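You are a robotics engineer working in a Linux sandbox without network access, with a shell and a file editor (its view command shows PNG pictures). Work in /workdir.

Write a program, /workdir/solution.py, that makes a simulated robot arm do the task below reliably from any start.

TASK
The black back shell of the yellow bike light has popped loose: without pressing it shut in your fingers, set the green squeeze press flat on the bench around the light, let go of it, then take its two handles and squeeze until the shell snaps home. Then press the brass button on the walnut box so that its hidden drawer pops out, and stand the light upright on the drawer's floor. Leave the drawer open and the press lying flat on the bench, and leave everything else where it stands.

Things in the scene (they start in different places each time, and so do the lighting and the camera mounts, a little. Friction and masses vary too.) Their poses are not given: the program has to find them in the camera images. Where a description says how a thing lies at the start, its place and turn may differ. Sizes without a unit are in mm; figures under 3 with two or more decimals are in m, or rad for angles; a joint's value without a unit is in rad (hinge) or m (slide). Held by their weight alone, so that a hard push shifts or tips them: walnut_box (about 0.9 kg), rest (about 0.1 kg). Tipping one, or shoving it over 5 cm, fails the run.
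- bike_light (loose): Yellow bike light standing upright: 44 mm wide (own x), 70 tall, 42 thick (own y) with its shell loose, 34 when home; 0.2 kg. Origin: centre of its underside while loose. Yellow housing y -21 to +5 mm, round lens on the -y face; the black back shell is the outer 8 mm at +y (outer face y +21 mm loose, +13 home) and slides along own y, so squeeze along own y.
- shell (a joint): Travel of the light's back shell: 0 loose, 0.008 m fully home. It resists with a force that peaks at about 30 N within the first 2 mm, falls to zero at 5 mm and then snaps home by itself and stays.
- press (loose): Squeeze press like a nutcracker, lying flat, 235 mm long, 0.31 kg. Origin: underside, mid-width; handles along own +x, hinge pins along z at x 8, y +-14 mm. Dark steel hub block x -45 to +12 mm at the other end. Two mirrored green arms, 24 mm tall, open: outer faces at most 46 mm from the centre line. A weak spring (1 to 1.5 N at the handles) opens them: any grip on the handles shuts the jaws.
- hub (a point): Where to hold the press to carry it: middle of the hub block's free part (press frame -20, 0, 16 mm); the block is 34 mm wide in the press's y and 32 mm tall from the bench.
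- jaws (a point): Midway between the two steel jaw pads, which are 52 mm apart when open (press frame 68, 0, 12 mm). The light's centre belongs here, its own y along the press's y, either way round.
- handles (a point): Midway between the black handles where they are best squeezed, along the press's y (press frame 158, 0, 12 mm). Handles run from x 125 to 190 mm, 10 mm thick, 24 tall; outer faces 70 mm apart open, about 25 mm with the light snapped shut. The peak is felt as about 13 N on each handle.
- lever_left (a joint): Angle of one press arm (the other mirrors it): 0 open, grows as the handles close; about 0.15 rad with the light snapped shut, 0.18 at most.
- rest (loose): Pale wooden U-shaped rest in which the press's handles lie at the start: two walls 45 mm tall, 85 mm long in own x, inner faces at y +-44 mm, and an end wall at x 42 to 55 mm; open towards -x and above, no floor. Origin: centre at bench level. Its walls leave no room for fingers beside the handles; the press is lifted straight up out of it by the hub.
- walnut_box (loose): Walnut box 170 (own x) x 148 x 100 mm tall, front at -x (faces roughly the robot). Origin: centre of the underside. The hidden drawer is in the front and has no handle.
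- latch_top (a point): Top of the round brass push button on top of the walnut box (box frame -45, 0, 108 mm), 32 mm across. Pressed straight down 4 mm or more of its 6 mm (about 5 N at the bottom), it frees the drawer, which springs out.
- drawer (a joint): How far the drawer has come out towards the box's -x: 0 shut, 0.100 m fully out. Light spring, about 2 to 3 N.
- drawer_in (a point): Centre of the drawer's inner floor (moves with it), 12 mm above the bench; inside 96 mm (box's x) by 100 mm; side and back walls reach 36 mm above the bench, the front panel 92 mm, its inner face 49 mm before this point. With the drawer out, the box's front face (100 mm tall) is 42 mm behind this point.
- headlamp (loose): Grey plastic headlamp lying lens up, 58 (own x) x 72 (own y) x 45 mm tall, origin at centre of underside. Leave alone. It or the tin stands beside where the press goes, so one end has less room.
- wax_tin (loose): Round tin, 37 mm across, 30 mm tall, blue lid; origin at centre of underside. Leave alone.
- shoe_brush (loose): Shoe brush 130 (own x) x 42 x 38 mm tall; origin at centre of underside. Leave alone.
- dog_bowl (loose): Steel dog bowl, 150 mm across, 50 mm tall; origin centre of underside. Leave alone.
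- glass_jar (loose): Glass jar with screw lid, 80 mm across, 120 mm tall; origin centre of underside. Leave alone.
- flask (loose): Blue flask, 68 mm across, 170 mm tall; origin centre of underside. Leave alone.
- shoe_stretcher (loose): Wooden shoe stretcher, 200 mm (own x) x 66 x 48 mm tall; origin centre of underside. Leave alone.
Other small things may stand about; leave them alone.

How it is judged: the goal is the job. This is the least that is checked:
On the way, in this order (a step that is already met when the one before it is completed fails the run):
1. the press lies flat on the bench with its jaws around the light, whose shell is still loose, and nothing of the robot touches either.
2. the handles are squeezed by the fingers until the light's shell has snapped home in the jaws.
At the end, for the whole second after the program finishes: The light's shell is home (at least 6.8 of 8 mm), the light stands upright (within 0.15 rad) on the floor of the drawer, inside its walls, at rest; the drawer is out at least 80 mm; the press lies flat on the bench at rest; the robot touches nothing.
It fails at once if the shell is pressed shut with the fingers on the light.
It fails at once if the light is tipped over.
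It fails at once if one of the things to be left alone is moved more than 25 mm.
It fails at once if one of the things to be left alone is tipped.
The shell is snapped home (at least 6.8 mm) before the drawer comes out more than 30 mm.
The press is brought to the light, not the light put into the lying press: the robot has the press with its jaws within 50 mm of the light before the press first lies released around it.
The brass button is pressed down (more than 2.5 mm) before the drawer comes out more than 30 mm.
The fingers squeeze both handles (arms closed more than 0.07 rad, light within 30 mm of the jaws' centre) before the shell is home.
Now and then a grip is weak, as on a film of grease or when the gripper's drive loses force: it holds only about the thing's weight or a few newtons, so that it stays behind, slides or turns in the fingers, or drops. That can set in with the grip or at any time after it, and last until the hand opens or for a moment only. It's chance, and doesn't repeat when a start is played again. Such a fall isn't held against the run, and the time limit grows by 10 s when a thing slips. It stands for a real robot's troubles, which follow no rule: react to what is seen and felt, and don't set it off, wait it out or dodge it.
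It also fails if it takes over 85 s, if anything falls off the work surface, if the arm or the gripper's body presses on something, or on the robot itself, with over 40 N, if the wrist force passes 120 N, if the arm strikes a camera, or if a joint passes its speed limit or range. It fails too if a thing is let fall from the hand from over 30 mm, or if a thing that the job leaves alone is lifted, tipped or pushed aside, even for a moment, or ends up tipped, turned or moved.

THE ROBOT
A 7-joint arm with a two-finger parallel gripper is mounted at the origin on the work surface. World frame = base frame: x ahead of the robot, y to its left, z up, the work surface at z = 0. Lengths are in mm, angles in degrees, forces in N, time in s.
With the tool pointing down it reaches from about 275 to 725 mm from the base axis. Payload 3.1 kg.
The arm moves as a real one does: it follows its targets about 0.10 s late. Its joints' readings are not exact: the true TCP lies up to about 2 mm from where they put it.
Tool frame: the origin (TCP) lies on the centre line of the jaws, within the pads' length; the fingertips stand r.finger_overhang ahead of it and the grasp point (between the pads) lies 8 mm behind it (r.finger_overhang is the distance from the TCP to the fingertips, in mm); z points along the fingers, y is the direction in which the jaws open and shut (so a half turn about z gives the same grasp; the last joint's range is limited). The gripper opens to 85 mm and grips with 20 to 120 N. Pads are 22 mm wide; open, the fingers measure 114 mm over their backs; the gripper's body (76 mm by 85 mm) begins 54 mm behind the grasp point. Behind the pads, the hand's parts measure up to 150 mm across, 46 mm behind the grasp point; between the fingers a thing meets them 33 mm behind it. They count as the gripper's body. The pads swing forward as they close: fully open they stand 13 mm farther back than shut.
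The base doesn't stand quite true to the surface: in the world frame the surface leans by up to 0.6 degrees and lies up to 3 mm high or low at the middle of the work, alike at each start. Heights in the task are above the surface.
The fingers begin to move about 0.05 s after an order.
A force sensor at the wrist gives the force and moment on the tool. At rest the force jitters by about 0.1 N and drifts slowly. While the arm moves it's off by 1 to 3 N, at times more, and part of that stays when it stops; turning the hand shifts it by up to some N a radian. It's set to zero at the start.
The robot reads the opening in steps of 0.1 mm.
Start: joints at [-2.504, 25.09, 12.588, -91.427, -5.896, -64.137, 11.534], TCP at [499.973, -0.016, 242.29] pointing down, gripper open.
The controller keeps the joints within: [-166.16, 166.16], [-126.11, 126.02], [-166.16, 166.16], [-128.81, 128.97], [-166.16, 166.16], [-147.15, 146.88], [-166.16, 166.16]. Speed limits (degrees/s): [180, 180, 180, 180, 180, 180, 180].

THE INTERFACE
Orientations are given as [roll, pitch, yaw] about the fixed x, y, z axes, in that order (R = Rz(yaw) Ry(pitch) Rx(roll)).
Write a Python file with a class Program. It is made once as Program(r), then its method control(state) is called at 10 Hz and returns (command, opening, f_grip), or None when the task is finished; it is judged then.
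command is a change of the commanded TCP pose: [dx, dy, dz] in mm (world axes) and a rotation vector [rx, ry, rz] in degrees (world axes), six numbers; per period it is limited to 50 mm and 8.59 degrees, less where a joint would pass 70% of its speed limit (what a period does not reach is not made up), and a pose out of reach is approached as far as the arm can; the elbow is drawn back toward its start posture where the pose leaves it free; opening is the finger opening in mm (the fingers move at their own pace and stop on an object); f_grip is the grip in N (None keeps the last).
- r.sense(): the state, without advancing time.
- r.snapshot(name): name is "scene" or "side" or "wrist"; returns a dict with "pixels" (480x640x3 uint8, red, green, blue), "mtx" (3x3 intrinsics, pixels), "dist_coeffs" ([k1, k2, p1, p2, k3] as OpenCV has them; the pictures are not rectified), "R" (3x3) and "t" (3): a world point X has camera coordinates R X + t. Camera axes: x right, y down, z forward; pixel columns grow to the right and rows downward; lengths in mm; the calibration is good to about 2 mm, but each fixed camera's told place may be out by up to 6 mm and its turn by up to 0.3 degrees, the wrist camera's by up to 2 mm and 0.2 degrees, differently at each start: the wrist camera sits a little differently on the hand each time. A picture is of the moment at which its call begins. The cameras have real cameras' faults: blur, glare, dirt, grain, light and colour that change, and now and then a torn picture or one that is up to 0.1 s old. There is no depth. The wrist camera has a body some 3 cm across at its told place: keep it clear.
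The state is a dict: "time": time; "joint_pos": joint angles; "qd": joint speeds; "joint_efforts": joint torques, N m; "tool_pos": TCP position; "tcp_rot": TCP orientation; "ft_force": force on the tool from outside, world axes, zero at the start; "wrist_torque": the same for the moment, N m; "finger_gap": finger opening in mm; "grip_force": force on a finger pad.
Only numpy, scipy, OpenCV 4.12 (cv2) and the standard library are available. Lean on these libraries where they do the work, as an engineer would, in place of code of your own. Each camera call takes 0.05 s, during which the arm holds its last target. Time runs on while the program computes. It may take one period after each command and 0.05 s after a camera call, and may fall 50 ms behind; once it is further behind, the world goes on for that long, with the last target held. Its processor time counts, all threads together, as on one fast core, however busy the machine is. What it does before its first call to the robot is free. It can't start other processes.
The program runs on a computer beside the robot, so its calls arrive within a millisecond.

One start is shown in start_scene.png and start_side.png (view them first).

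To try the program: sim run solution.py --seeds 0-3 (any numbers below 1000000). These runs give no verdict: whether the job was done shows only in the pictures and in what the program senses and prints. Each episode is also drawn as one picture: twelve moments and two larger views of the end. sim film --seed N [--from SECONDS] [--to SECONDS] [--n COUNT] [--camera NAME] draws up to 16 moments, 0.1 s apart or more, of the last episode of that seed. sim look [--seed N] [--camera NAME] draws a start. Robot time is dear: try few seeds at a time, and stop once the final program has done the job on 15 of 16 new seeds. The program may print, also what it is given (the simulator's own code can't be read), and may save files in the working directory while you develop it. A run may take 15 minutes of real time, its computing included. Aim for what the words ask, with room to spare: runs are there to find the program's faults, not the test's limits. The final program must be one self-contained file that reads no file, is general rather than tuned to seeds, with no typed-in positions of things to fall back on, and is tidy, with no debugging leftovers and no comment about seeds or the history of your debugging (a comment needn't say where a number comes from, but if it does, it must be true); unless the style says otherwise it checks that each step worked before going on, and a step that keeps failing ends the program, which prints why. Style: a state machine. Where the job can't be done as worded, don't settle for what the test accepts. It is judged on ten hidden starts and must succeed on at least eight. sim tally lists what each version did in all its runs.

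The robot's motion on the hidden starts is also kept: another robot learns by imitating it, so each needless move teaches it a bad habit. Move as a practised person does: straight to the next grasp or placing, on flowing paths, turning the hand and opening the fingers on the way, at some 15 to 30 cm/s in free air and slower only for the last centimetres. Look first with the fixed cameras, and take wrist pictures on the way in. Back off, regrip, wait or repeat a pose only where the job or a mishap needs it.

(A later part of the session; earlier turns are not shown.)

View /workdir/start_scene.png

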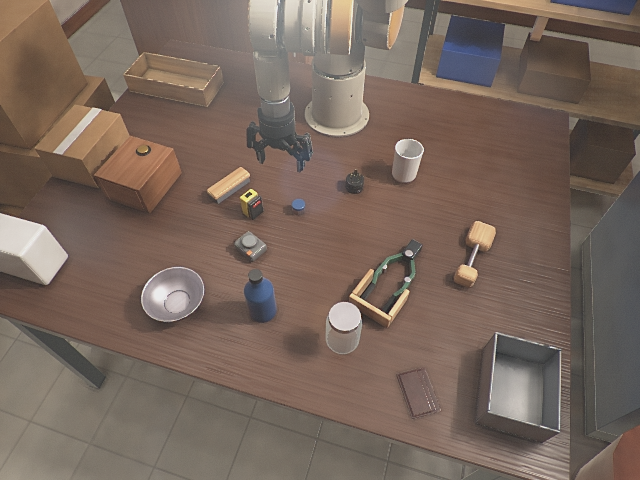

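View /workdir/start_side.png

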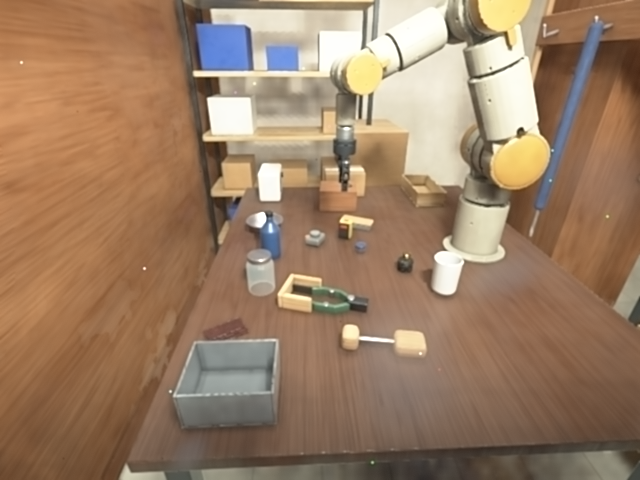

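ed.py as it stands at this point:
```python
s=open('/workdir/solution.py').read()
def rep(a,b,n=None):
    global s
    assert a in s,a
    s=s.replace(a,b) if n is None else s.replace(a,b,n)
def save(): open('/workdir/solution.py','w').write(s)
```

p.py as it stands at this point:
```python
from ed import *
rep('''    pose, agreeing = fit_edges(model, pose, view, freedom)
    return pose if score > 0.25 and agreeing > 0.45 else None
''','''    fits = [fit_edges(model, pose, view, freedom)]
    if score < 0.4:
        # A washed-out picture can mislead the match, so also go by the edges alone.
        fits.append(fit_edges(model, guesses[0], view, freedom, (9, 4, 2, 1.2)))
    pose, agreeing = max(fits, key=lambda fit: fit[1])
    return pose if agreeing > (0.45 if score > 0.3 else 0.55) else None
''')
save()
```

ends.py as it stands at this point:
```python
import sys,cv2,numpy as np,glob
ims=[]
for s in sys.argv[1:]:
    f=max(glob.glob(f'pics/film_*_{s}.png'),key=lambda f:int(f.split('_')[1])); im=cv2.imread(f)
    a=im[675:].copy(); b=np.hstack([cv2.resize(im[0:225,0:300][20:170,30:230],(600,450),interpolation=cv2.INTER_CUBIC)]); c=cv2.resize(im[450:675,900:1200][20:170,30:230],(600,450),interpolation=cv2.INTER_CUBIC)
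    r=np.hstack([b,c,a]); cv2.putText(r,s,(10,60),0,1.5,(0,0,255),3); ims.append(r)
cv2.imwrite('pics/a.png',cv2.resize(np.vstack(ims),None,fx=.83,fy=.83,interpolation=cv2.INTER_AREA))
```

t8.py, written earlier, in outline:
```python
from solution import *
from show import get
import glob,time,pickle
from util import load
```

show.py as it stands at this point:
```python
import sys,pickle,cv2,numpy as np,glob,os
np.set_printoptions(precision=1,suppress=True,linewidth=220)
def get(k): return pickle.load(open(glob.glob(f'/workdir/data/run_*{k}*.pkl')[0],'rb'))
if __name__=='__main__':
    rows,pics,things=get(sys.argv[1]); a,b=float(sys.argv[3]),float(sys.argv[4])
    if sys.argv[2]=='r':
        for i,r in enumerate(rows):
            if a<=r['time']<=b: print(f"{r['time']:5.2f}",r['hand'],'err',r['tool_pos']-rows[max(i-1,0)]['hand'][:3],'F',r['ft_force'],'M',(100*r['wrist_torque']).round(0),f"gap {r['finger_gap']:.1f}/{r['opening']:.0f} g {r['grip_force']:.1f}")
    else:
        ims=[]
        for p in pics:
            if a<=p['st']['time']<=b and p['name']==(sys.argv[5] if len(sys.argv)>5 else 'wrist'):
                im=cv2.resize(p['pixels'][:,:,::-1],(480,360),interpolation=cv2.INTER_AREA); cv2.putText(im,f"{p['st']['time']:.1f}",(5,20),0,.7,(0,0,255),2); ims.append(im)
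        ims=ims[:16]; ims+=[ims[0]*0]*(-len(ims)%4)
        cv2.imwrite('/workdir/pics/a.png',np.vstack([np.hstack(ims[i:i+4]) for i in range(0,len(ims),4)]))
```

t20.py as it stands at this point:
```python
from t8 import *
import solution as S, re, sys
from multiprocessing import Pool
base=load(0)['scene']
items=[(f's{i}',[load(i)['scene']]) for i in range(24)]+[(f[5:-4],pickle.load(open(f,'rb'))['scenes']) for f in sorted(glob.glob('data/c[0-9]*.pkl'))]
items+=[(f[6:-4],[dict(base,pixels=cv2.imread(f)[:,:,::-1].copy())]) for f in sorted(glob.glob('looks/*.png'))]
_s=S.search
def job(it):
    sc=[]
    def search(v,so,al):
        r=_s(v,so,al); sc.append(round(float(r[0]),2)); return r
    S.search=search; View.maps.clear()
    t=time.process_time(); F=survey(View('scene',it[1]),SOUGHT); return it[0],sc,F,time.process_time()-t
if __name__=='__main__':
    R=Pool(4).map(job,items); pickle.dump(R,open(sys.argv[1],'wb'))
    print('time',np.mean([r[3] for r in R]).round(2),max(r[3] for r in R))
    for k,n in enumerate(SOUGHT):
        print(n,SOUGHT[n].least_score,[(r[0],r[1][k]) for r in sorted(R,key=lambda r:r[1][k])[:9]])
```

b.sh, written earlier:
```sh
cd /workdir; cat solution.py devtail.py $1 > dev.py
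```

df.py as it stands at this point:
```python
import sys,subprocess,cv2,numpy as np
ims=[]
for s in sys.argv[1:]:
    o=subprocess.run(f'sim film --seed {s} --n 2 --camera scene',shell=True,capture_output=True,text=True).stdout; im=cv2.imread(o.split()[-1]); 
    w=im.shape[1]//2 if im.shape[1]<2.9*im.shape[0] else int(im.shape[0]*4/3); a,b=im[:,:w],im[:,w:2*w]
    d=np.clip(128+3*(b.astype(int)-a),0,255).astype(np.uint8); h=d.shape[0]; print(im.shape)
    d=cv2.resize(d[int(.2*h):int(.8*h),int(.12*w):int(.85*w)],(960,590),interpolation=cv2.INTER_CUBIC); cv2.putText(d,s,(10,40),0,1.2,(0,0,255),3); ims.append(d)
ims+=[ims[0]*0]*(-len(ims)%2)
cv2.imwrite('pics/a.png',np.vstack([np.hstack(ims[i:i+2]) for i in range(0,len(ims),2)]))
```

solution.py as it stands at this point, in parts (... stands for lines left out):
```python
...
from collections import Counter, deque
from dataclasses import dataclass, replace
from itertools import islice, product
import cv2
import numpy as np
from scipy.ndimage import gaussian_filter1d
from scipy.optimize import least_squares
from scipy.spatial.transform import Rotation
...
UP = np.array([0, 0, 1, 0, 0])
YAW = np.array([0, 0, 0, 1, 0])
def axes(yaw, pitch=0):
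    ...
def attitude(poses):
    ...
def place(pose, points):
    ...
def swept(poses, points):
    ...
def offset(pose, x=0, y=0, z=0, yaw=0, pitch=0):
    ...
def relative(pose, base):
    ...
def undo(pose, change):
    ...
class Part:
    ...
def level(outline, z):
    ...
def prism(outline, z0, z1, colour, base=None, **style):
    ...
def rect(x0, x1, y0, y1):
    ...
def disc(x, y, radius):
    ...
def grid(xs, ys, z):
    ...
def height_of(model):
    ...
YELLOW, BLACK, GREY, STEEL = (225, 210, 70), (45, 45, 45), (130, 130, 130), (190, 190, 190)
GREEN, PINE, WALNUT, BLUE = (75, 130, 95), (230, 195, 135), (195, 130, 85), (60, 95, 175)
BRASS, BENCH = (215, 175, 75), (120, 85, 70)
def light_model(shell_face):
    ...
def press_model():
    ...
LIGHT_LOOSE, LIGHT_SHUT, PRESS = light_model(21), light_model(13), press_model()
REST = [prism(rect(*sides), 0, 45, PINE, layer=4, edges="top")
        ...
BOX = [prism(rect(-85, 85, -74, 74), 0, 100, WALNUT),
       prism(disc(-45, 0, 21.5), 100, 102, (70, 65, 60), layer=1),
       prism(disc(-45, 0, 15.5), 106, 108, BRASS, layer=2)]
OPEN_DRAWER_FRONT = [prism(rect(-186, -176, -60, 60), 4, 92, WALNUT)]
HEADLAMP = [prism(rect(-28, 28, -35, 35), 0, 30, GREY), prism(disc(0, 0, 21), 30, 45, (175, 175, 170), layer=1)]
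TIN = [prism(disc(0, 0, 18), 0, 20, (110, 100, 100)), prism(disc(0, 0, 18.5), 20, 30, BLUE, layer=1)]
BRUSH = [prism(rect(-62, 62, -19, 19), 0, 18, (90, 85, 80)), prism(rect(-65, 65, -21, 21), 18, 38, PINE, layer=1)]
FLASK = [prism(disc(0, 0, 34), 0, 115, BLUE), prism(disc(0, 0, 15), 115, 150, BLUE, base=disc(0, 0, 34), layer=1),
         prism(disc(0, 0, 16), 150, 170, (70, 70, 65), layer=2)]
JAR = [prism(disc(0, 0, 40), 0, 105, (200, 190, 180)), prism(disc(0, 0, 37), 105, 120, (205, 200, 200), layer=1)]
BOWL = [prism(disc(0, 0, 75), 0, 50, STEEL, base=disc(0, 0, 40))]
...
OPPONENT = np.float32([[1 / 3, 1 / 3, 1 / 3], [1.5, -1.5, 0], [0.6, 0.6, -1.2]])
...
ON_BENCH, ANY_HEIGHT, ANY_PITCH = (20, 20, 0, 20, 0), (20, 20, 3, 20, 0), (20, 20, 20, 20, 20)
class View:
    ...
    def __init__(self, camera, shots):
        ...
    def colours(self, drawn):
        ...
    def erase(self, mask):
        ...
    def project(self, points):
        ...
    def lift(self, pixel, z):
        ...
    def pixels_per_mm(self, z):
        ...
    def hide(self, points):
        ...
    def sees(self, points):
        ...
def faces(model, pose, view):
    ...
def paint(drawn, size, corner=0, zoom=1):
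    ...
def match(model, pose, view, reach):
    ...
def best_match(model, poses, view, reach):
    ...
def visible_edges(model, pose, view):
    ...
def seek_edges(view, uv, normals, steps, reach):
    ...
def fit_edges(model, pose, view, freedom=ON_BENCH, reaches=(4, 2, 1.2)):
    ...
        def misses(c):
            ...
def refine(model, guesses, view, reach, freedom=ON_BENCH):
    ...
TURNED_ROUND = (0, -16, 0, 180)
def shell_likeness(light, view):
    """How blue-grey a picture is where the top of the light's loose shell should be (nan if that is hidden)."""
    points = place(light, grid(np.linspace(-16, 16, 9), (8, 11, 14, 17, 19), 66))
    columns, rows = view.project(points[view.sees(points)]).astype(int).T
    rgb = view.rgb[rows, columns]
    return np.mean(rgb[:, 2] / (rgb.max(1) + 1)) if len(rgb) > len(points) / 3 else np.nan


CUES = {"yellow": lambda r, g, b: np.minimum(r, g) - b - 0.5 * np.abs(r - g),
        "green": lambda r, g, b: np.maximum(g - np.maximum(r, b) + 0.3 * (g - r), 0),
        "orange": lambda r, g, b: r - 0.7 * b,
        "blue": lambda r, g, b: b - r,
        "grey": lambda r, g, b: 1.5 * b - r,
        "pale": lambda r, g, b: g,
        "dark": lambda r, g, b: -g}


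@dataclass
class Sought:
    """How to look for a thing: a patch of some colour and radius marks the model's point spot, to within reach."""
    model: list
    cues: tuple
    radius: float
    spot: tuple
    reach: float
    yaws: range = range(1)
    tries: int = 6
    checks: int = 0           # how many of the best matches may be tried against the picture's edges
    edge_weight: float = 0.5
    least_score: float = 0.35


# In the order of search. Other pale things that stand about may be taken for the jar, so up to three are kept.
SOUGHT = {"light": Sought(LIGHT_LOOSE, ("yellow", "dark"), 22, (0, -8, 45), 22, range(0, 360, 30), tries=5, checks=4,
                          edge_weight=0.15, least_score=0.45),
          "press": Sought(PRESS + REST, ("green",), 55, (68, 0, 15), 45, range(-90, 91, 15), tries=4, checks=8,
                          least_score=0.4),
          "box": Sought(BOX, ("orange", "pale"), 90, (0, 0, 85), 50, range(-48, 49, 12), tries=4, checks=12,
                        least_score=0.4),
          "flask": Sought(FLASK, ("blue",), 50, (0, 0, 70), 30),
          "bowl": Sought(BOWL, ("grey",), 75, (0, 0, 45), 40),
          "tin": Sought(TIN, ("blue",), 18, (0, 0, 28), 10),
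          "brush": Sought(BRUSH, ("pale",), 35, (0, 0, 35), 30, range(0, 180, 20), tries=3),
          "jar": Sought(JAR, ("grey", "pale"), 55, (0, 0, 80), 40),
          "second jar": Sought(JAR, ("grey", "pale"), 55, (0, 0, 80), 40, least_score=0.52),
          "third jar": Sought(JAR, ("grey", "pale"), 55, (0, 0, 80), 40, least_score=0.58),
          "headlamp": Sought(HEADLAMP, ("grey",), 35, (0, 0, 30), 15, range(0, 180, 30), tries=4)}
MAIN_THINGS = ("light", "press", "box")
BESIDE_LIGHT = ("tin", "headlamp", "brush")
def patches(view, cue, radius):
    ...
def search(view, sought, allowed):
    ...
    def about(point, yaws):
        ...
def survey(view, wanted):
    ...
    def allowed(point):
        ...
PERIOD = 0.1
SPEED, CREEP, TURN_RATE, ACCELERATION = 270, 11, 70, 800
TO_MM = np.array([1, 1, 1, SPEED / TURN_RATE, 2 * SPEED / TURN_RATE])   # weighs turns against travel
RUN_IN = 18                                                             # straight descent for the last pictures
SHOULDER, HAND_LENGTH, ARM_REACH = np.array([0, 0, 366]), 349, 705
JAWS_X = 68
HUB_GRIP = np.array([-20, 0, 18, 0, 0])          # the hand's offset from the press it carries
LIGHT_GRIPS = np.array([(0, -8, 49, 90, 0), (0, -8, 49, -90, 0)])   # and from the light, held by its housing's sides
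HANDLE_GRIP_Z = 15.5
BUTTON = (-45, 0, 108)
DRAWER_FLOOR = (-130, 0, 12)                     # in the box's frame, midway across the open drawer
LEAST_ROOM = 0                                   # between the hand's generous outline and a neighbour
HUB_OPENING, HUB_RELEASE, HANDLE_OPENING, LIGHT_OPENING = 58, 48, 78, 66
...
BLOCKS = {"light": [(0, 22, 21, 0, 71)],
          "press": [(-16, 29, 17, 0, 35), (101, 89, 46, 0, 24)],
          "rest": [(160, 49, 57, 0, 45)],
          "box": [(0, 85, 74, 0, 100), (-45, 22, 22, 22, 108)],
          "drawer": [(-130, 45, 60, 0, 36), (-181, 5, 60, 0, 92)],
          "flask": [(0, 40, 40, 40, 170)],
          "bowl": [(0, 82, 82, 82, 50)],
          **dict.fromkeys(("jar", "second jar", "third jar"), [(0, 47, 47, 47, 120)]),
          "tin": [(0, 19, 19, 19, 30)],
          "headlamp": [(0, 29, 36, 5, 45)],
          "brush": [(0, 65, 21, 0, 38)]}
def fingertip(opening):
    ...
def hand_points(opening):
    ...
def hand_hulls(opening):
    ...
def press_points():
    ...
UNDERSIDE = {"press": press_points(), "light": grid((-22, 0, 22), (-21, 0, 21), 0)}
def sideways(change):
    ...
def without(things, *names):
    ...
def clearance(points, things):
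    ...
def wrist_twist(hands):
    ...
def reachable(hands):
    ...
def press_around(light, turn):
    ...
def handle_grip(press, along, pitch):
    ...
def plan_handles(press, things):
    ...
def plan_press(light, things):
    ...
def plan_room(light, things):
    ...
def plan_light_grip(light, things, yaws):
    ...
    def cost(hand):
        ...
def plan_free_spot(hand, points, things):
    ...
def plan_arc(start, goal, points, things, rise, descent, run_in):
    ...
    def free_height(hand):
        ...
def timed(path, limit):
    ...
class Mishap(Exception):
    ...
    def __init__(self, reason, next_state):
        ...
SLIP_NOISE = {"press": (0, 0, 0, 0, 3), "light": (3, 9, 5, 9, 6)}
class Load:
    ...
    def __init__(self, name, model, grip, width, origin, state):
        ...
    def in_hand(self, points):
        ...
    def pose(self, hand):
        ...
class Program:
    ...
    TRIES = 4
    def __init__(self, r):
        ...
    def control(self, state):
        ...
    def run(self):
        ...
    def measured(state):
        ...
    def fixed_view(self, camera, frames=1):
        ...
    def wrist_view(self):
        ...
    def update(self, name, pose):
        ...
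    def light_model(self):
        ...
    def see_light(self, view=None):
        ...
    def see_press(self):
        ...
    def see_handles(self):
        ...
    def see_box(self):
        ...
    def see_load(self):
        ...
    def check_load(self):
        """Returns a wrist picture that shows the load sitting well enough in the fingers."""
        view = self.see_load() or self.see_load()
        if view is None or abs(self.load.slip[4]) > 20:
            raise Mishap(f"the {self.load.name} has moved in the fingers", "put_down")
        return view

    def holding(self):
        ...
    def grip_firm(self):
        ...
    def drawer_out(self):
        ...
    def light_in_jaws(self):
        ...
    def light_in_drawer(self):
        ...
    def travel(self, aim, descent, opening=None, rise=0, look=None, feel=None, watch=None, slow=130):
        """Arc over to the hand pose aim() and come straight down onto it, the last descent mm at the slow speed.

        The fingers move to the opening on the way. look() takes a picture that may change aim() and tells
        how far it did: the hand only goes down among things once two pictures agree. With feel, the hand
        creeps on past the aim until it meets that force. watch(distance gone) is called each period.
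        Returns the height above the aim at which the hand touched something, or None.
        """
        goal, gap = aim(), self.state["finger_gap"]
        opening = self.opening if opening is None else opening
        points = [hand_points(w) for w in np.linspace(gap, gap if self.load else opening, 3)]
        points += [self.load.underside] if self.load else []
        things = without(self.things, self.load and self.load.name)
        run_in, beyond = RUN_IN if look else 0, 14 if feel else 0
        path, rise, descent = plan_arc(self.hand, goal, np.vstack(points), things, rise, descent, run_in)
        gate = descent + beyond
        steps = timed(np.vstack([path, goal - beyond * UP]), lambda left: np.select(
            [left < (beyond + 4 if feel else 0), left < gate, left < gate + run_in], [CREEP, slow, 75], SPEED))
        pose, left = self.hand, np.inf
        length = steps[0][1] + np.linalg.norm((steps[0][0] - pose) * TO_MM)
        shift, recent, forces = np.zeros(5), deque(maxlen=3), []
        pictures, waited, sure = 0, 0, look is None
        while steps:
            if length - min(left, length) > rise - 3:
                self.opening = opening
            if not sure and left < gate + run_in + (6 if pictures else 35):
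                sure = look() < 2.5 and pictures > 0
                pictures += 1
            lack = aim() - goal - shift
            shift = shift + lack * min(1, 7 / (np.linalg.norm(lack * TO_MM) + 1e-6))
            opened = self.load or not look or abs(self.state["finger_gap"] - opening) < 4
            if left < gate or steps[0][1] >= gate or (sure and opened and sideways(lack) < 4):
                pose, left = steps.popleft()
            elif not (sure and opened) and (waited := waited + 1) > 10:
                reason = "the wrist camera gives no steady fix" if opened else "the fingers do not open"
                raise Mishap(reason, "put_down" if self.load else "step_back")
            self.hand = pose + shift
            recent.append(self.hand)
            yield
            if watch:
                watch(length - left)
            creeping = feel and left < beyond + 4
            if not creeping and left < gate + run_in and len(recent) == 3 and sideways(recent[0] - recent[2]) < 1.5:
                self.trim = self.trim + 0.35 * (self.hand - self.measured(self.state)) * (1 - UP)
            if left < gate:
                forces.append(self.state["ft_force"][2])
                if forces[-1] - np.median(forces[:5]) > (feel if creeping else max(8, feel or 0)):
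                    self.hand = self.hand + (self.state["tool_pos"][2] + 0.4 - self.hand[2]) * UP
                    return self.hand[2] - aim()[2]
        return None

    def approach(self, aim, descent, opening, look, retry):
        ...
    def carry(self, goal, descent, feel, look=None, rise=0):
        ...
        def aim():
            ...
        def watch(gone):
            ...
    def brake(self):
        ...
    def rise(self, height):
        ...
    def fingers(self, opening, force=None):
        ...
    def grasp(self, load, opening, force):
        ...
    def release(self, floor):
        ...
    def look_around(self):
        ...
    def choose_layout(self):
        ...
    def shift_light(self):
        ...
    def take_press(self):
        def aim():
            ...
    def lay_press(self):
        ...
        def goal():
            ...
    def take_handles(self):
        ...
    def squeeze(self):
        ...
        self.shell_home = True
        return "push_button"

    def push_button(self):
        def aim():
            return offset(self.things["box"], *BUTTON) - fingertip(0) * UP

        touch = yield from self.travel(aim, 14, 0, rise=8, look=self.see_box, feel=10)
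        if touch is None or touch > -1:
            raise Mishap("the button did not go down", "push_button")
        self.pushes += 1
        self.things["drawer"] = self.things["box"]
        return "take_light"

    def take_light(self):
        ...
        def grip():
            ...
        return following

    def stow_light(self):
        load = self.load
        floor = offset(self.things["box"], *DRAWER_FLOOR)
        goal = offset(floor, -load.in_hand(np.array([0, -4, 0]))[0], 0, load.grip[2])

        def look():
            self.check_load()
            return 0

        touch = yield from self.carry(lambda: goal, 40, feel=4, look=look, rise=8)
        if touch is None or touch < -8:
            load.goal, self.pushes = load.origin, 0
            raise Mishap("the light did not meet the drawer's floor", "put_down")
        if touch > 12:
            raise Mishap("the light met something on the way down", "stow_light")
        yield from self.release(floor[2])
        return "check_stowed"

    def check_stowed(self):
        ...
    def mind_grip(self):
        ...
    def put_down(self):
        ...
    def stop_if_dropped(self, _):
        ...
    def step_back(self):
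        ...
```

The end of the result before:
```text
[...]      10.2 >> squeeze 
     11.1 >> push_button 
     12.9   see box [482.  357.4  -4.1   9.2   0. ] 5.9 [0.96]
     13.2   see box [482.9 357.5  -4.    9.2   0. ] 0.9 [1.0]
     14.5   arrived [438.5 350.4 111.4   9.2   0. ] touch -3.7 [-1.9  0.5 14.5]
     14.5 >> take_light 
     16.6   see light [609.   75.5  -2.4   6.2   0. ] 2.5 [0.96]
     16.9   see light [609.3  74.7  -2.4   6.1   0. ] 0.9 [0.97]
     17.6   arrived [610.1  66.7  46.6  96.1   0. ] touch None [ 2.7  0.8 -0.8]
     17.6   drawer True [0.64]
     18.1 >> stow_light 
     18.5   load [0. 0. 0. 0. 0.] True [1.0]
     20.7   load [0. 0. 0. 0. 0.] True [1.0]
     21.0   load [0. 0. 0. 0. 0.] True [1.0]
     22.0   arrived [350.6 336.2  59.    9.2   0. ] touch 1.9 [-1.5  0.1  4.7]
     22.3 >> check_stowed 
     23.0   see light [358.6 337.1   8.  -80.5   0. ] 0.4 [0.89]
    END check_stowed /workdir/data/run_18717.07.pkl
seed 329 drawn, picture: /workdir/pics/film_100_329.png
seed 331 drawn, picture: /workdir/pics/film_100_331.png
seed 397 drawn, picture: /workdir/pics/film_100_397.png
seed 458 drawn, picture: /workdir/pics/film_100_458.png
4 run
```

```bash
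cd /workdir && cat > p.py <<'E'
from ed import *
rep("14 if feel else 0","18 if feel else 0")
rep("if touch is None or touch < -8:","if touch is None or self.hand[2] < goal[2] - 8:")
rep('''        touch = yield from self.travel(aim, 14, 0, rise=8, look=self.see_box, feel=10)
''','''        def look():
            # The button is wide: if the wrist camera makes nothing out, the scene camera's fix will do.
            return np.nan_to_num(self.see_box(), posinf=0)

        touch = yield from self.travel(aim, 14, 0, rise=8, look=look, feel=10)
''')
save()
E
python3 p.py; sh b.sh; sim run dev.py --seeds 331,506,314,321 | cut -c1-130 | grep -v "gap\|>> choose\|arrived.*None"
```

```text
seed 331: ran (24.89 s, 0.74 s of it while the program computed)
  peaks (forces smoothed over 0.04 s; joint_speed as a share of its limit): {'wrist_N': 18.93, 'joint_speed': 0.32}
  printed:
      0.0 >> look_around 
      0.0   see light None inf [0.96, 0.92, 0.22, 0.0, 0.0, 0.0, 0.93, 0.85, 0.41, 0.88, 0.51, 0.52]
      0.0 >> take_press 3
      2.3   see press [ 510.4 -280.     0.2   14.7    0. ] 5.1 [0.61]
      2.6   see press [ 510.5 -280.7   -1.6   15.     0. ] 0.9 [0.68]
      3.6 >> lay_press 
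      4.0   load [ 2.1  2.   0.7 -1.5  0. ] True [0.74]
      5.3   load [ 2.4  1.5  1.2 -0.4  0. ] True [0.86]
      5.3   see light [582.   18.9   0.   59.8   0. ] 6.7 [0.84]
      5.5   load [ 2.1  1.7  0.8 -0.7  0. ] True [0.93]
      5.5   see light [580.8  16.3   0.   61.4   0. ] 3.7 [0.86]
      5.7   load [ 2.1  1.4  0.9 -0.4  0. ] True [0.93]
      5.7   see light [580.8  15.1   0.   61.6   0. ] 1.3 [0.97]
      7.2   arrived [543.4 -66.9  15.8  65.    0. ] touch -1.3 [1.7 0.5 5.4]
      7.4 >> take_handles 
      8.6   see press [554.  -48.2  -1.7  64.5   0. ] 1.4 [0.78]
      8.8   see press [554.1 -47.7  -1.7  64.5   0. ] 0.5 [0.82]
      9.4 >> squeeze 
     10.5 >> push_button 
     12.6   see box [564.1 443.8  -1.6  -1.7   0. ] 8.5 [0.61, 0.57]
     12.9   see box [563.7 444.5  -3.1  -2.3   0. ] 1.1 [0.44, 0.71]
     14.3   arrived [518.7 446.3 110.8  -2.3   0. ] touch -5.1 [-3.5 -0.8 10.7]
     14.3 >> take_light 
     16.3   see light [579.9  16.3  -1.7  60.3   0. ] 2.3 [0.52]
     16.6   see light [580.7  17.4  -1.7  60.5   0. ] 1.4 [0.96]
     17.3   drawer True [0.52]
     17.8 >> stow_light 
     18.2   load [0. 0. 0. 0. 0.] True [0.99]
     20.2   load [-5.7  0.  -7.3  0.   0. ] True [0.8]
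     20.5   load [-6.2  0.  -8.   0.   0. ] True [0.8]
     22.4   arrived [443.9 449.3  58.1  -2.3   0. ] touch -7.9 [-1.4 -0.9  5.6]
     22.7 >> check_stowed 
     23.5   see light [436.5 451.1   8.9  87.4   0. ] 7.1 [0.74]
    END check_stowed /workdir/data/run_18825.13.pkl
seed 506: ran (24.23 s, 0.83 s of it while the program computed)
  peaks (forces smoothed over 0.04 s; joint_speed as a share of its limit): {'wrist_N': 27.35, 'joint_speed': 0.24}
  printed:
      0.0 >> look_around 
      0.0   see light [435.8  48.5   0.  -10.2   0. ] 4.6 [0.95, 0.95, 0.79, 0.22, 0.92, 0.16, 0.9, 0.22, 0.89, 0.19, 0.2, 0.16, 0
      0.0 >> take_press 0
      2.5   see press [380.  281.4   0.2 -12.7   0. ] 6.6 [0.65, 0.49]
      2.8   see press [380.8 281.9  -0.  -13.3   0. ] 1.2 [0.71, 0.71]
      3.8 >> lay_press 
      4.2   load [ 2.6  1.2 -0.  -0.3  0. ] True [0.87]
      5.2   load [ 2.1  1.5 -0.9 -0.8  0. ] True [0.9]
      5.2   see light [438.1  47.4   0.  -12.6   0. ] 3.8 [0.74, 0.78]
      5.4   load [ 2.   1.1 -1.  -0.4  0. ] True [0.92]
      5.4   see light [438.6  48.6   0.  -12.4   0. ] 1.4 [0.82]
      7.0   arrived [350.4  66.8  19.2 -12.    0. ] touch 0.2 [-2.5  5.  26.8]
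      7.2 >> take_handles 
      8.4   see press [368.7  63.   -0.2 -12.7   0. ] 2.0 [0.77]
      8.5   see press [369.6  63.3  -0.2 -12.9   0. ] 1.1 [0.79]
      9.2 >> squeeze 
     10.2 >> push_button 
     11.9   see box [ 596.6 -335.9   -2.8  -10.8    0. ] 15.7 [0.62, 0.55]
     12.1   see box [ 597.1 -331.2   -2.6   -6.3    0. ] 7.0 [0.63, 0.65]
     12.3   see box [ 598.  -328.3   -0.3   -2.9    0. ] 4.8 [0.63, 0.63]
     12.4   see box [ 598.2 -328.     0.7   -2.6    0. ] 0.5 [0.62, 0.72]
     13.9   arrived [ 553.2 -326.   113.6   -2.6    0. ] touch -6.1 [-1.2  2.6 11.6]
     13.9 >> take_light 
     16.1   see light [437.2  49.8  -0.2 -11.8   0. ] 2.2 [0.73, 0.73]
     16.3   see light [439.2  49.   -0.2 -12.2   0. ] 2.4 [0.39, 0.62]
     17.1   drawer True [0.59]
     17.5 >> stow_light 
     17.9   load [-4.5  0.  -5.8  0.   0. ] True [1.0]
     19.8   load [0. 0. 0. 0. 0.] True [0.84]
     20.0   load [-3.8  0.  -5.1  0.   0. ] True [0.88]
     21.6   arrived [ 468.1 -322.1   63.2   -2.6    0. ] touch -3.5 [-0.9  2.2  6.7]
     21.9 >> check_stowed 
     22.6   see light None inf [0.34, 0.46]
     22.7   see light None inf [0.49, 0.45]
     22.9   see light [ 474.1 -321.5   12.7  -93.2    0. ] 3.3 [0.55, 0.56]
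    END check_stowed /workdir/data/run_18828.19.pkl
seed 314: ran (27.97 s, 0.67 s of it while the program computed)
  peaks (forces smoothed over 0.04 s; joint_speed as a share of its limit): {'wrist_N': 23.14, 'joint_speed': 0.3}
  printed:
      0.0 >> look_around 
      0.0   see light [ 541.7  -36.     0.  -174.9    0. ] 1.1 [1.0, 0.98, 1.0, 0.93, 0.83, 0.98, 0.78]
      0.0 >> take_press 180
      2.3   see press [ 381.8 -264.    -0.5    4.7    0. ] 3.1 [0.82]
      2.5   see press None inf [0.39, 0.39]
      2.7   see press None inf [0.44, 0.46]
      2.8   see press None inf [0.47, 0.47]
      3.0   see press None inf [0.47, 0.47]
      3.1   see press None inf [0.43, 0.44]
      3.3   see press [ 381.4 -264.2   -0.2    5.4    0. ] 0.8 [0.78]
      4.1 >> lay_press 
      4.5   load [ 2.6  1.4  2.  -1.1  0. ] True [0.91]
      5.6   load [ 2.4  1.1  1.9 -0.5  0. ] True [0.92]
      5.6   see light None inf [0.0, 0.0]
      5.8   load [ 2.4  1.1  2.  -0.6  0. ] True [0.95]
      5.8   see light [ 541.3  -35.7    0.  -175.5    0. ] 0.8 [0.9]
      7.3   arrived [451.3 -44.   16.6   5.1   0. ] touch 0.6 [-0.   0.5  5. ]
      7.5 >> take_handles 
      8.7   see press [470.6 -41.8   0.2   4.1   0. ] 3.2 [0.92]
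      8.8   see press [470.8 -41.2   0.2   3.8   0. ] 0.7 [0.9]
      9.5 >> squeeze 
     10.4 >> push_button 
     12.2   see box [520.3 304.   -4.7  -4.4   0. ] 8.1 [0.45]
     12.4   see box [521.9 309.1  -1.1   2.5   0. ] 8.8 [0.79]
     12.6   see box [522.  308.9  -1.2   2.    0. ] 0.5 [0.81]
     14.1   arrived [477.  307.3 111.2   2.    0. ] touch -6.5 [-4.9  2.2 20.1]
     14.1 >> take_light 
     16.3   see light [ 543.1  -41.4    0.2 -175.4    0. ] 5.9 [0.82]
     16.6   see light [ 542.9  -41.5    0.2 -175.5    0. ] 0.3 [0.98]
     17.3   drawer True [0.7]
     17.8 >> stow_light 
     18.2   load [0. 0. 0. 0. 0.] False [0.0, 0.0, 0.0]
     18.2   load [0. 0. 0. 0. 0.] False [0.0, 0.0, 0.0]
    In state stow_light: the light has moved in the fingers; going on with put_down.
     18.2 >> put_down 
     19.8 >> take_light 
     20.1   see light None inf [0.0, 0.21]
     20.2   see light [ 543.7  -40.8    0.2 -175.2    0. ] 1.2 [0.94]
     21.0   drawer True [0.68]
     21.4 >> stow_light 
     21.8   load [0. 0. 0. 0. 0.] False [0.0, 0.0, 0.0]
     21.8   load [-3.  0.  0.  0.  0.] True [1.0]
     24.1   load [-3.7  0.   0.   0.   0. ] True [0.92]
     24.4   load [-5.1  0.   0.   0.   0. ] True [0.9]
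     25.5   arrived [393.2 304.4  60.3   2.    0. ] touch 0.6 [-0.9 -0.4  4.3]
     25.8 >> check_stowed 
     26.6   see light [400.7 306.7  10.8 -88.2   0. ] 4.5 [0.78]
    END check_stowed /workdir/data/run_18832.82.pkl
seed 321: ran (25.47 s, 0.68 s of it while the program computed)
  peaks (forces smoothed over 0.04 s; joint_speed as a share of its limit): {'wrist_N': 29.62, 'joint_speed': 0.23}
  printed:
      0.0 >> look_around 
      0.0 >> take_press 0
      2.5   see press [367.9 335.5  -2.4  21.4   0. ] 10.9 [0.73]
      2.7   see press [370.2 333.9  -0.1  21.5   0. ] 2.9 [0.71]
      2.9   see press [369.1 333.7  -0.6  19.8   0. ] 1.9 [0.71]
      3.8 >> lay_press 
      4.2   load [ 1.5  2.4 -0.3 -0.4  0. ] True [0.83]
      5.8   load [ 0.4  2.6 -2.  -0.8  0. ] True [0.9]
      5.8   see light [643.6  55.8   0.  -24.3   0. ] 13.0 [0.79]
      6.0   load [ 0.1  2.7 -2.5 -0.8  0. ] True [0.96]
      6.0   see light [640.7  58.2   0.  -26.8   0. ] 5.0 [0.88]
      6.2   load [ 0.   2.8 -2.6 -0.9  0. ] True [0.93]
      6.2   see light [639.9  58.    0.  -26.8   0. ] 0.8 [0.97]
      7.8   arrived [560.1  95.2  18.4 -25.9   0. ] touch -2.2 [-4.2  1.2 13. ]
      8.0 >> take_handles 
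      9.1   see press [576.9  86.7  -2.6 -26.7   0. ] 3.2 [0.78]
      9.4   see press [578.7  85.7  -2.6 -26.8   0. ] 2.0 [0.89]
     10.0 >> squeeze 
     10.9 >> push_button 
     13.1   see box [ 586.9 -414.9    1.9   -0.2    0. ] 14.0 [0.84]
     13.4   see box [ 585.6 -414.8    0.6    1.1    0. ] 2.0 [0.95]
     14.9   arrived [ 540.6 -415.7  114.     1.1    0. ] touch -5.5 [-1.7 -1.3  9.9]
     14.9 >> take_light 
     17.2   see light [639.5  58.9  -2.6 -25.4   0. ] 1.7 [0.62]
     17.5   see light [639.7  58.   -2.6 -26.7   0. ] 1.6 [0.67]
     18.2   drawer True [1.0]
     18.7 >> stow_light 
     19.1   load [0. 0. 0. 0. 0.] True [1.0]
     21.5   load [0. 0. 0. 0. 0.] True [1.0]
     21.8   load [0. 0. 0. 0. 0.] True [1.0]
     23.0   arrived [ 451.6 -417.4   61.4    1.1    0. ] touch -0.1 [-1.6  2.6  7.2]
     23.3 >> check_stowed 
     24.1   see light [ 461.  -416.4   12.6  -89.2    0. ] 2.7 [0.94]
    END check_stowed /workdir/data/run_18827.86.pkl
seed 314 drawn, picture: /workdir/pics/film_104_314.png
seed 321 drawn, picture: /workdir/pics/film_104_321.png
seed 331 drawn, picture: /workdir/pics/film_104_331.png
seed 506 drawn, picture: /workdir/pics/film_104_506.png
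4 run
```

```bash
cd /workdir && cat > p.py <<'E'
from ed import *
rep('''        """Returns a wrist picture that shows the load sitting well enough in the fingers."""
        view = self.see_load() or self.see_load()
        if view is None or abs(self.load.slip[4]) > 20:
''','''        """Make sure that the load sits well enough in the fingers. Returns the picture that shows it, if any.

        The press can droop out of sight. The light hangs upright below the pads, so glare may be allowed to hide it.
        """
        view = self.see_load() or self.see_load()
        if (view is None and self.load.name == "press") or abs(self.load.slip[4]) > 20:
''')
save()
E
python3 p.py; awk 'length>120{print FILENAME": "FNR": "length}' solution.py; python3 ends.py 331 506 314 321
```

View /workdir/pics/a.png

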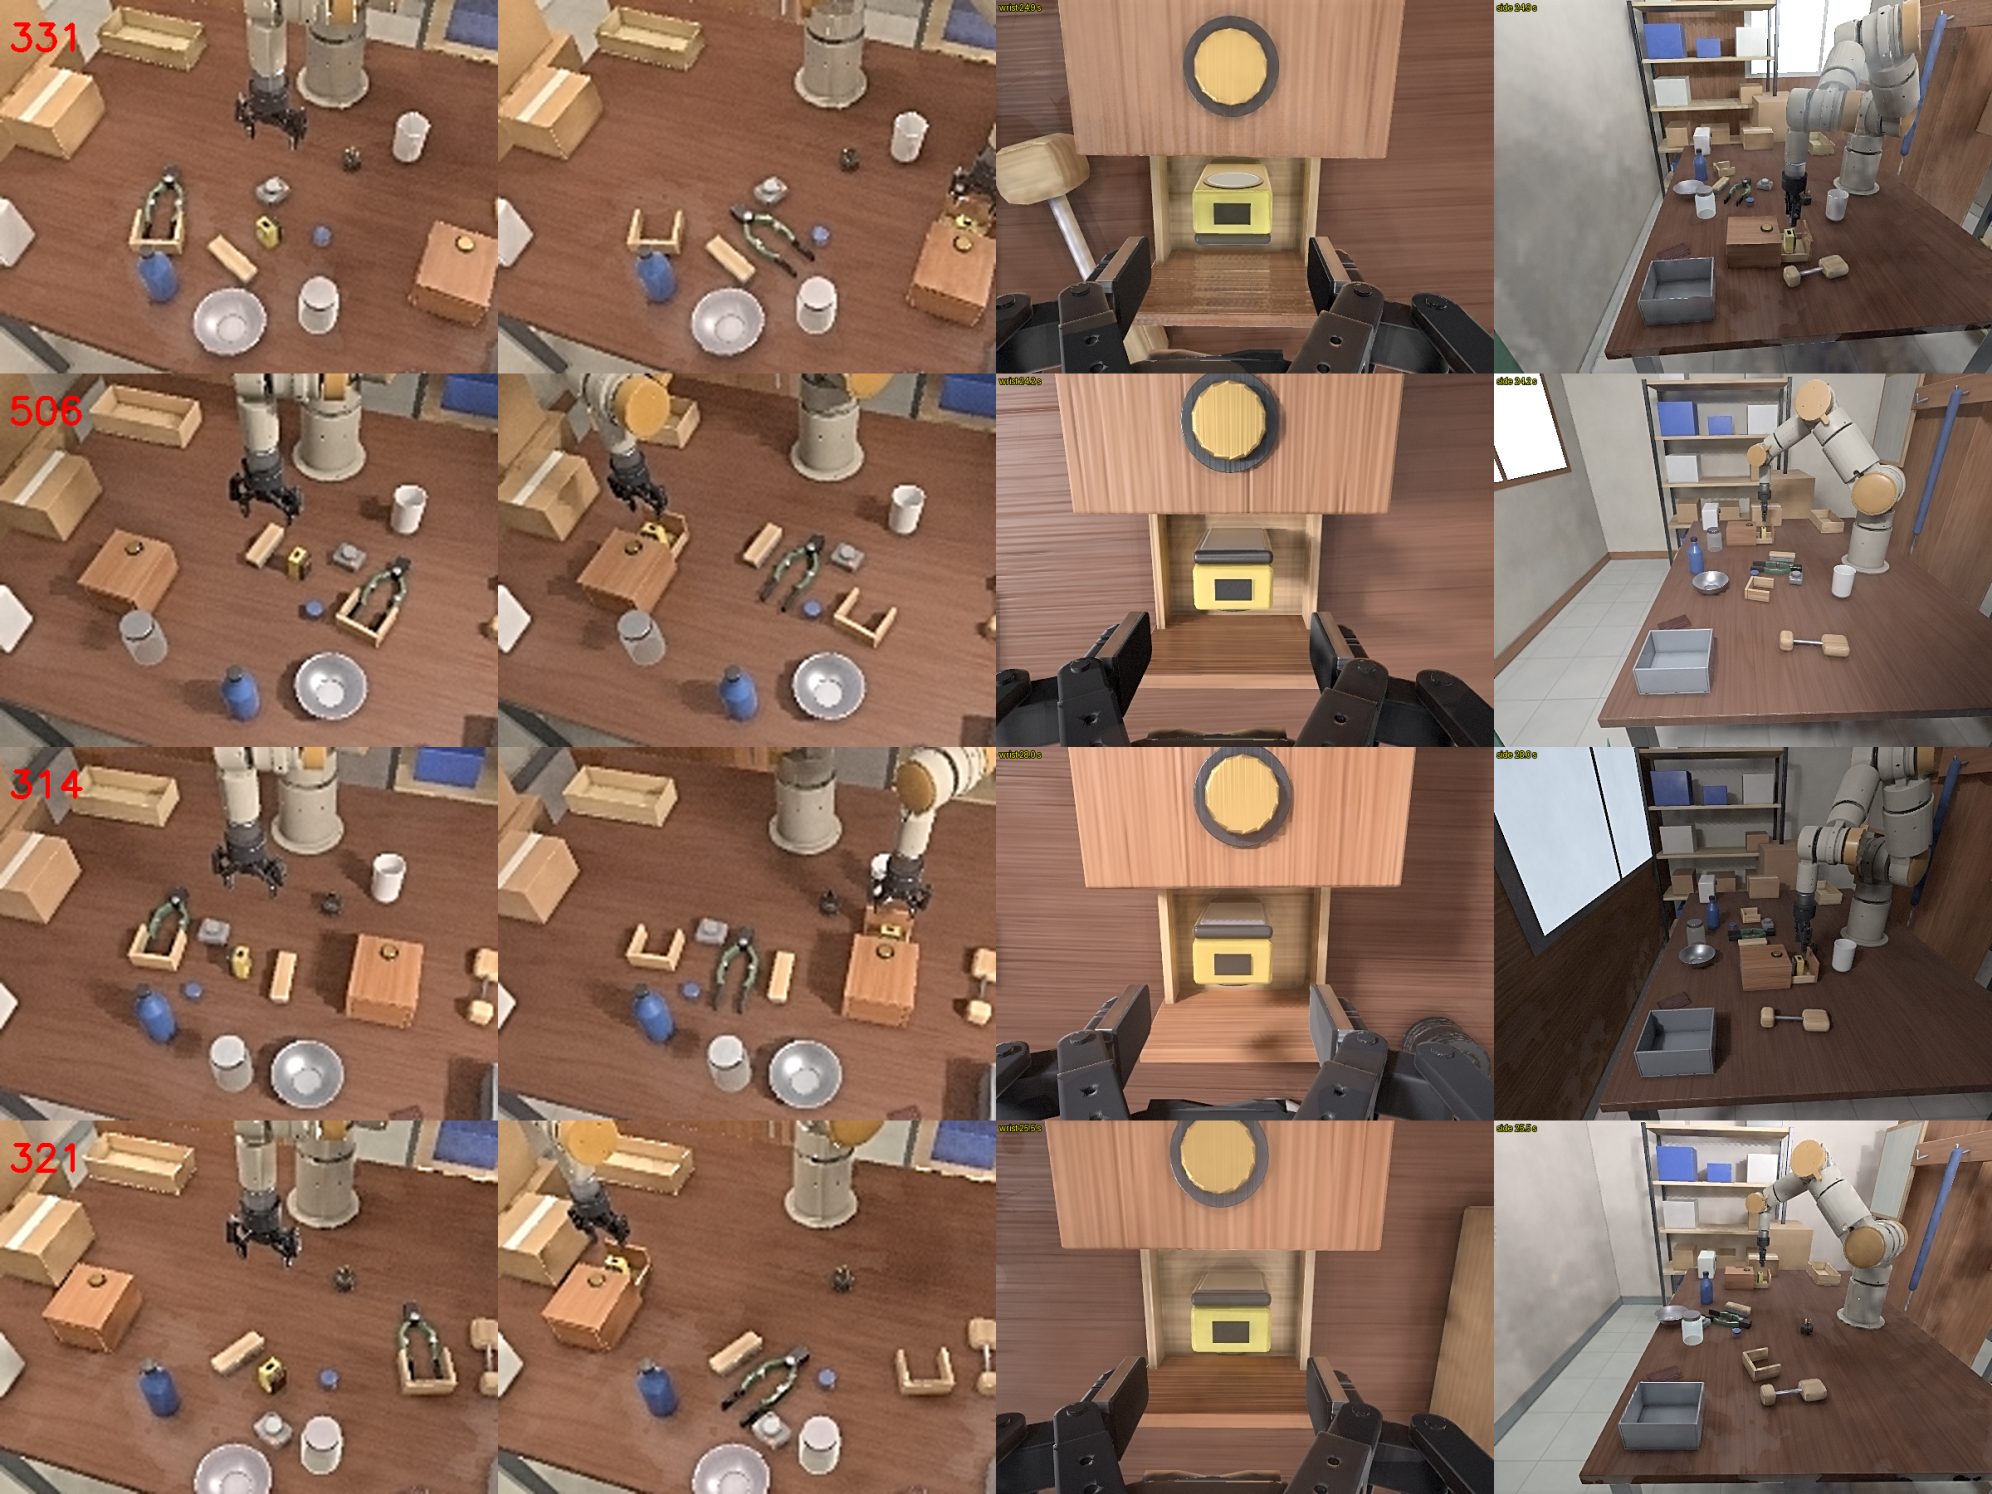

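```bash
cd /workdir && sim tally | tail -4; sed -i 's/d\[int(.2\*h):int(.8\*h),int(.12\*w):int(.85\*w)\]/d[int(.2*h):int(.8*h),int(.2*w):int(.93*w)]/' df.py; python3 df.py 331 321
```

View /workdir/pics/a.png

```text
version 25, dev.py: 1 runs, on seeds 506; peak wrist force 26 N, highest fall 0 mm, largest shift of a thing to be left alone 2 mm
version 26, dev.py: 4 runs, on seeds 329,331,397,458; peak wrist force 26 N, highest fall 1 mm, largest shift of a thing to be left alone 1 mm
version 27, dev.py: 4 runs, on seeds 314,321,331,506; peak wrist force 30 N, highest fall 0 mm, largest shift of a thing to be left alone 1 mm
The program as it stands hasn't run.
(450, 1200, 3)
(450, 1200, 3)
```

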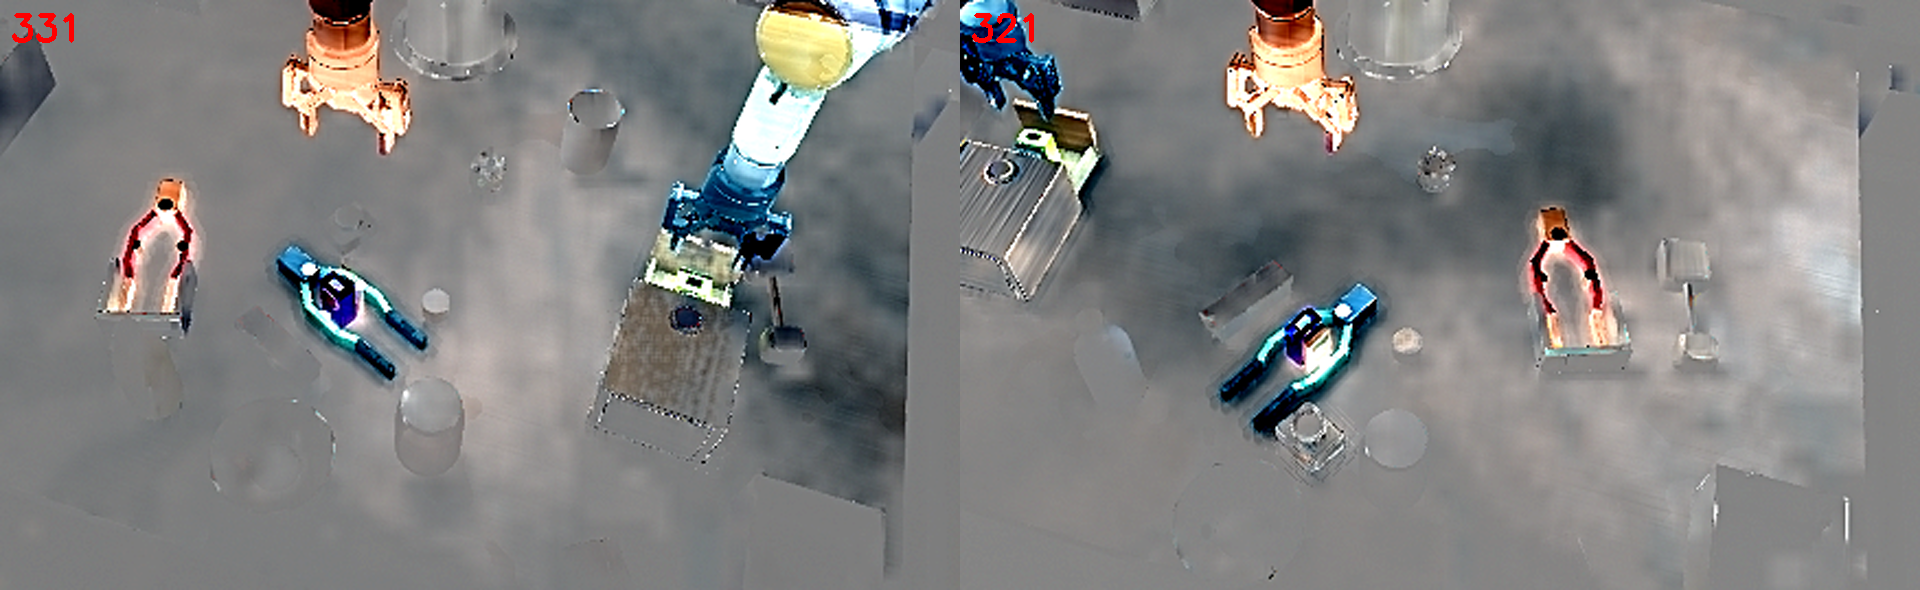

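```bash
cd /workdir && python3 - <<'E'
from t8 import *
rows,pics,th=get('18827.86'); print(th); P=th['press']; print(plan_handles(P,th)); print({k:relative(v,P) for k,v in th.items() if k in('headlamp','second jar','third jar','jar')})
rows,pics,th=get('18825.13'); 
sc=[p for p in pics if p['name']=='scene']; B=survey(View('scene',sc[:3]),{'box':SOUGHT['box']})['box']; p,a=fit_edges(OPEN_DRAWER_FRONT,B,View('scene',sc[3:4]),reaches=(9,5)); print('drawer',relative(p,B),a)
E
python3 show.py 18827.86 r 9.4 11.2; sim film --seed 321 --from 9.3 --to 11.2 --n 12 --camera wrist
```

```text
{'light': array([ 461. , -416.4,   12.6,  -89.2,    0. ]), 'press': array([578.7,  85.7,  -2.6, -26.8,   0. ]), 'box': array([ 585.6, -414.8,    0.6,    1.1,    0. ]), 'flask': array([ 757.1, -160. ,    0. ,    0. ,    0. ]), 'bowl': array([894. ,  59.3,   0. ,   0. ,   0. ]), 'tin': array([601.2, 178. ,   0. ,   0. ,   0. ]), 'brush': array([598.3, -45.3,   0. , 150. ,   0. ]), 'jar': array([783. , 207.2,   0. ,   0. ,   0. ]), 'second jar': array([800.7, 113.2,   0. ,   0. ,   0. ]), 'rest': array([364.6, 326. ,   0. ,  19.5,   0. ]), 'drawer': array([ 585.6, -414.8,    0.6,    1.1,    0. ])}
(np.float64(9.28), np.float64(12.828326824033901), np.int64(138), np.int64(6))
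{'jar': array([127.8, 200.5,   2.6,  26.8,   0. ]), 'second jar': array([185.8, 124.5,   2.6,  26.8,   0. ])}
drawer [0.6 3.7 0.  1.  0. ] 0.5208333333333334
 9.53 [701.9  23.6  47.7 -26.8   6. ] err [-4.5 -0.4  4.5] F [-1.8 -0.9 -1.2] M [ 3. 17. -0.] gap 78.0/78 g 0.0
 9.62 [701.9  23.6  40.2 -26.8   6. ] err [-0.1 -1.1  7.8] F [-0.2 -1.1  0.3] M [ 3.  4. -1.] gap 78.0/78 g 0.0
 9.72 [701.9  23.6  28.3 -26.8   6. ] err [ 1.1 -1.6  8.3] F [-1.1 -0.8  0.4] M [ 3.  9. -1.] gap 78.0/78 g 0.0
 9.82 [701.9  23.6  17.6 -26.8   6. ] err [ 2.8 -1.1 12.8] F [-0.7 -1.1  0.9] M [ 3.  9. -1.] gap 78.0/78 g 0.0
 9.93 [701.9  23.6  13.8 -26.8   6. ] err [ 2.3 -0.4 11.8] F [ 0.3 -0.8  1. ] M [ 2.  7. -0.] gap 78.0/78 g 0.0
10.03 [701.9  23.6  13.8 -26.8   6. ] err [-1.1  0.5  3.2] F [-0.4 -0.8 -1.4] M [ 5. 10. -0.] gap 78.0/8 g 0.0
10.12 [701.9  23.6  13.8 -26.8   6. ] err [-2.6  0.8 -1.3] F [-1.9 -2.8  0.8] M [-33.  23.  -1.] gap 72.3/8 g 0.7
10.22 [701.9  23.6  13.8 -26.8   6. ] err [-0.6  0.1  0.2] F [-0.2 -0.9  7. ] M [ 1. -5. -1.] gap 58.0/8 g 3.2
10.32 [701.9  23.6  13.8 -26.8   6. ] err [ 0.3 -0.2  1.2] F [-2.7  0.2 14.6] M [16. 40. -1.] gap 42.9/8 g 14.1
10.43 [701.9  23.6  13.8 -26.8   6. ] err [ 0.8 -0.3  1.6] F [-4.4  2.5 24. ] M [61. 56.  1.] gap 35.0/8 g 39.9
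10.53 [701.9  23.6  13.8 -26.8   6. ] err [ 0.8 -0.3  1.6] F [-6.3  5.2 28.5] M [111.  90.   4.] gap 35.0/78 g 39.6
10.62 [701.9  23.6  13.8 -26.8   6. ] err [-0.2 -1.2  0. ] F [ 1.1 -1.   3.3] M [ -7. -23.  -1.] gap 40.9/78 g 1.4
10.72 [701.9  23.6  13.8 -26.8   6. ] err [-2.2 -2.7 -1.3] F [-1.4 -1.  -0.5] M [ 3. 22. -1.] gap 55.6/78 g 1.1
10.82 [701.9  23.6  13.8 -26.8   6. ] err [-2.3 -1.5 -2. ] F [-1.1 -0.9 -1.1] M [-0. 13.  2.] gap 70.0/78 g 1.0
10.93 [701.9  23.6  17.9 -26.8   6. ] err [-1.8 -1.1 -1.6] F [-0.8 -0.9  0.8] M [ 3.  6. -1.] gap 77.9/78 g 0.0
11.03 [701.9  23.6  29.9 -26.8   6. ] err [-2.4 -0.9 -6. ] F [-1.2 -0.8 -0.8] M [ 3. 13. -1.] gap 78.0/78 g 0.0
11.12 [701.9  23.6  45.3 -26.8   6. ] err [ -1.4  -0.6 -12.7] F [-0.9 -0.2 -0.9] M [ 5.  9. -0.] gap 78.0/78 g 0.0
picture: /workdir/pics/part_26_321.png
```

```bash
cd /workdir && cat > t27.py <<'E'
from t8 import *
import sys
R=pickle.load(open(sys.argv[1],'rb')); B={r[0]:r[2] for r in pickle.load(open('data/sv2.pk','rb'))}
for n,sc,F,t in R:
    js=[F[k][:2] for k in F if 'jar' in k]; real=[j for j in js if j[0]>450 and abs(j[1])<430]
    if len(real)!=1: print('jars',n,js,sc[7:])
    if 'headlamp' not in F or np.hypot(*(F['headlamp']-B[n]['headlamp'])[:2])>8: print('lamp',n,F.get('headlamp'),B[n]['headlamp'],sc[7:])
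E
cp solution.py sol_b.py; sed -i 's/least_score=0.52/least_score=0.58/' solution.py; python3 t20.py data/sv5.pk >/dev/null; python3 t27.py data/sv5.pk; cp solution.py sol_c.py; cp sol_b.py solution.py; echo ---
python3 - <<'E'
from ed import *
h='''          "headlamp": Sought(HEADLAMP, ("grey",), 35, (0, 0, 30), 15, range(0, 180, 30), tries=4)}'''
rep(",\n"+h,"}"); rep('''          "second jar": S''',h[:-1]+''',\n          "second jar": S'''); save()
E
python3 t20.py data/sv6.pk >/dev/null; python3 t27.py data/sv6.pk
```

```text
lamp 165 [655.8  -9.5   0.  150.    0. ] [719.6 181.5   0.  165.    0. ] [0.72, 0.7, 0.67, 0.65]
jars 319 [array([239.5, 278.5])] [0.71, 0.53, 0.53, 0.71]
jars 452 [array([ 750.1, -131.5]), array([265. , 285.3]), array([885. , -27.8])] [0.78, 0.77, 0.68, 0.75]
---
jars c165 [array([219.7, 262.6])] [0.72, 0.73, 0.42, 0.42]
lamp c165 [712.4 164.1   0.  -10.    0. ] [647.5 -36.3   0.  160.    0. ] [0.72, 0.73, 0.42, 0.42]
jars 165 [array([258.3, 281.5]), array([ 782.1, -513.6])] [0.72, 0.74, 0.7, 0.52]
jars 452 [array([ 750.1, -131.5]), array([265. , 285.3]), array([885. , -27.8])] [0.78, 0.75, 0.77, 0.68]
```

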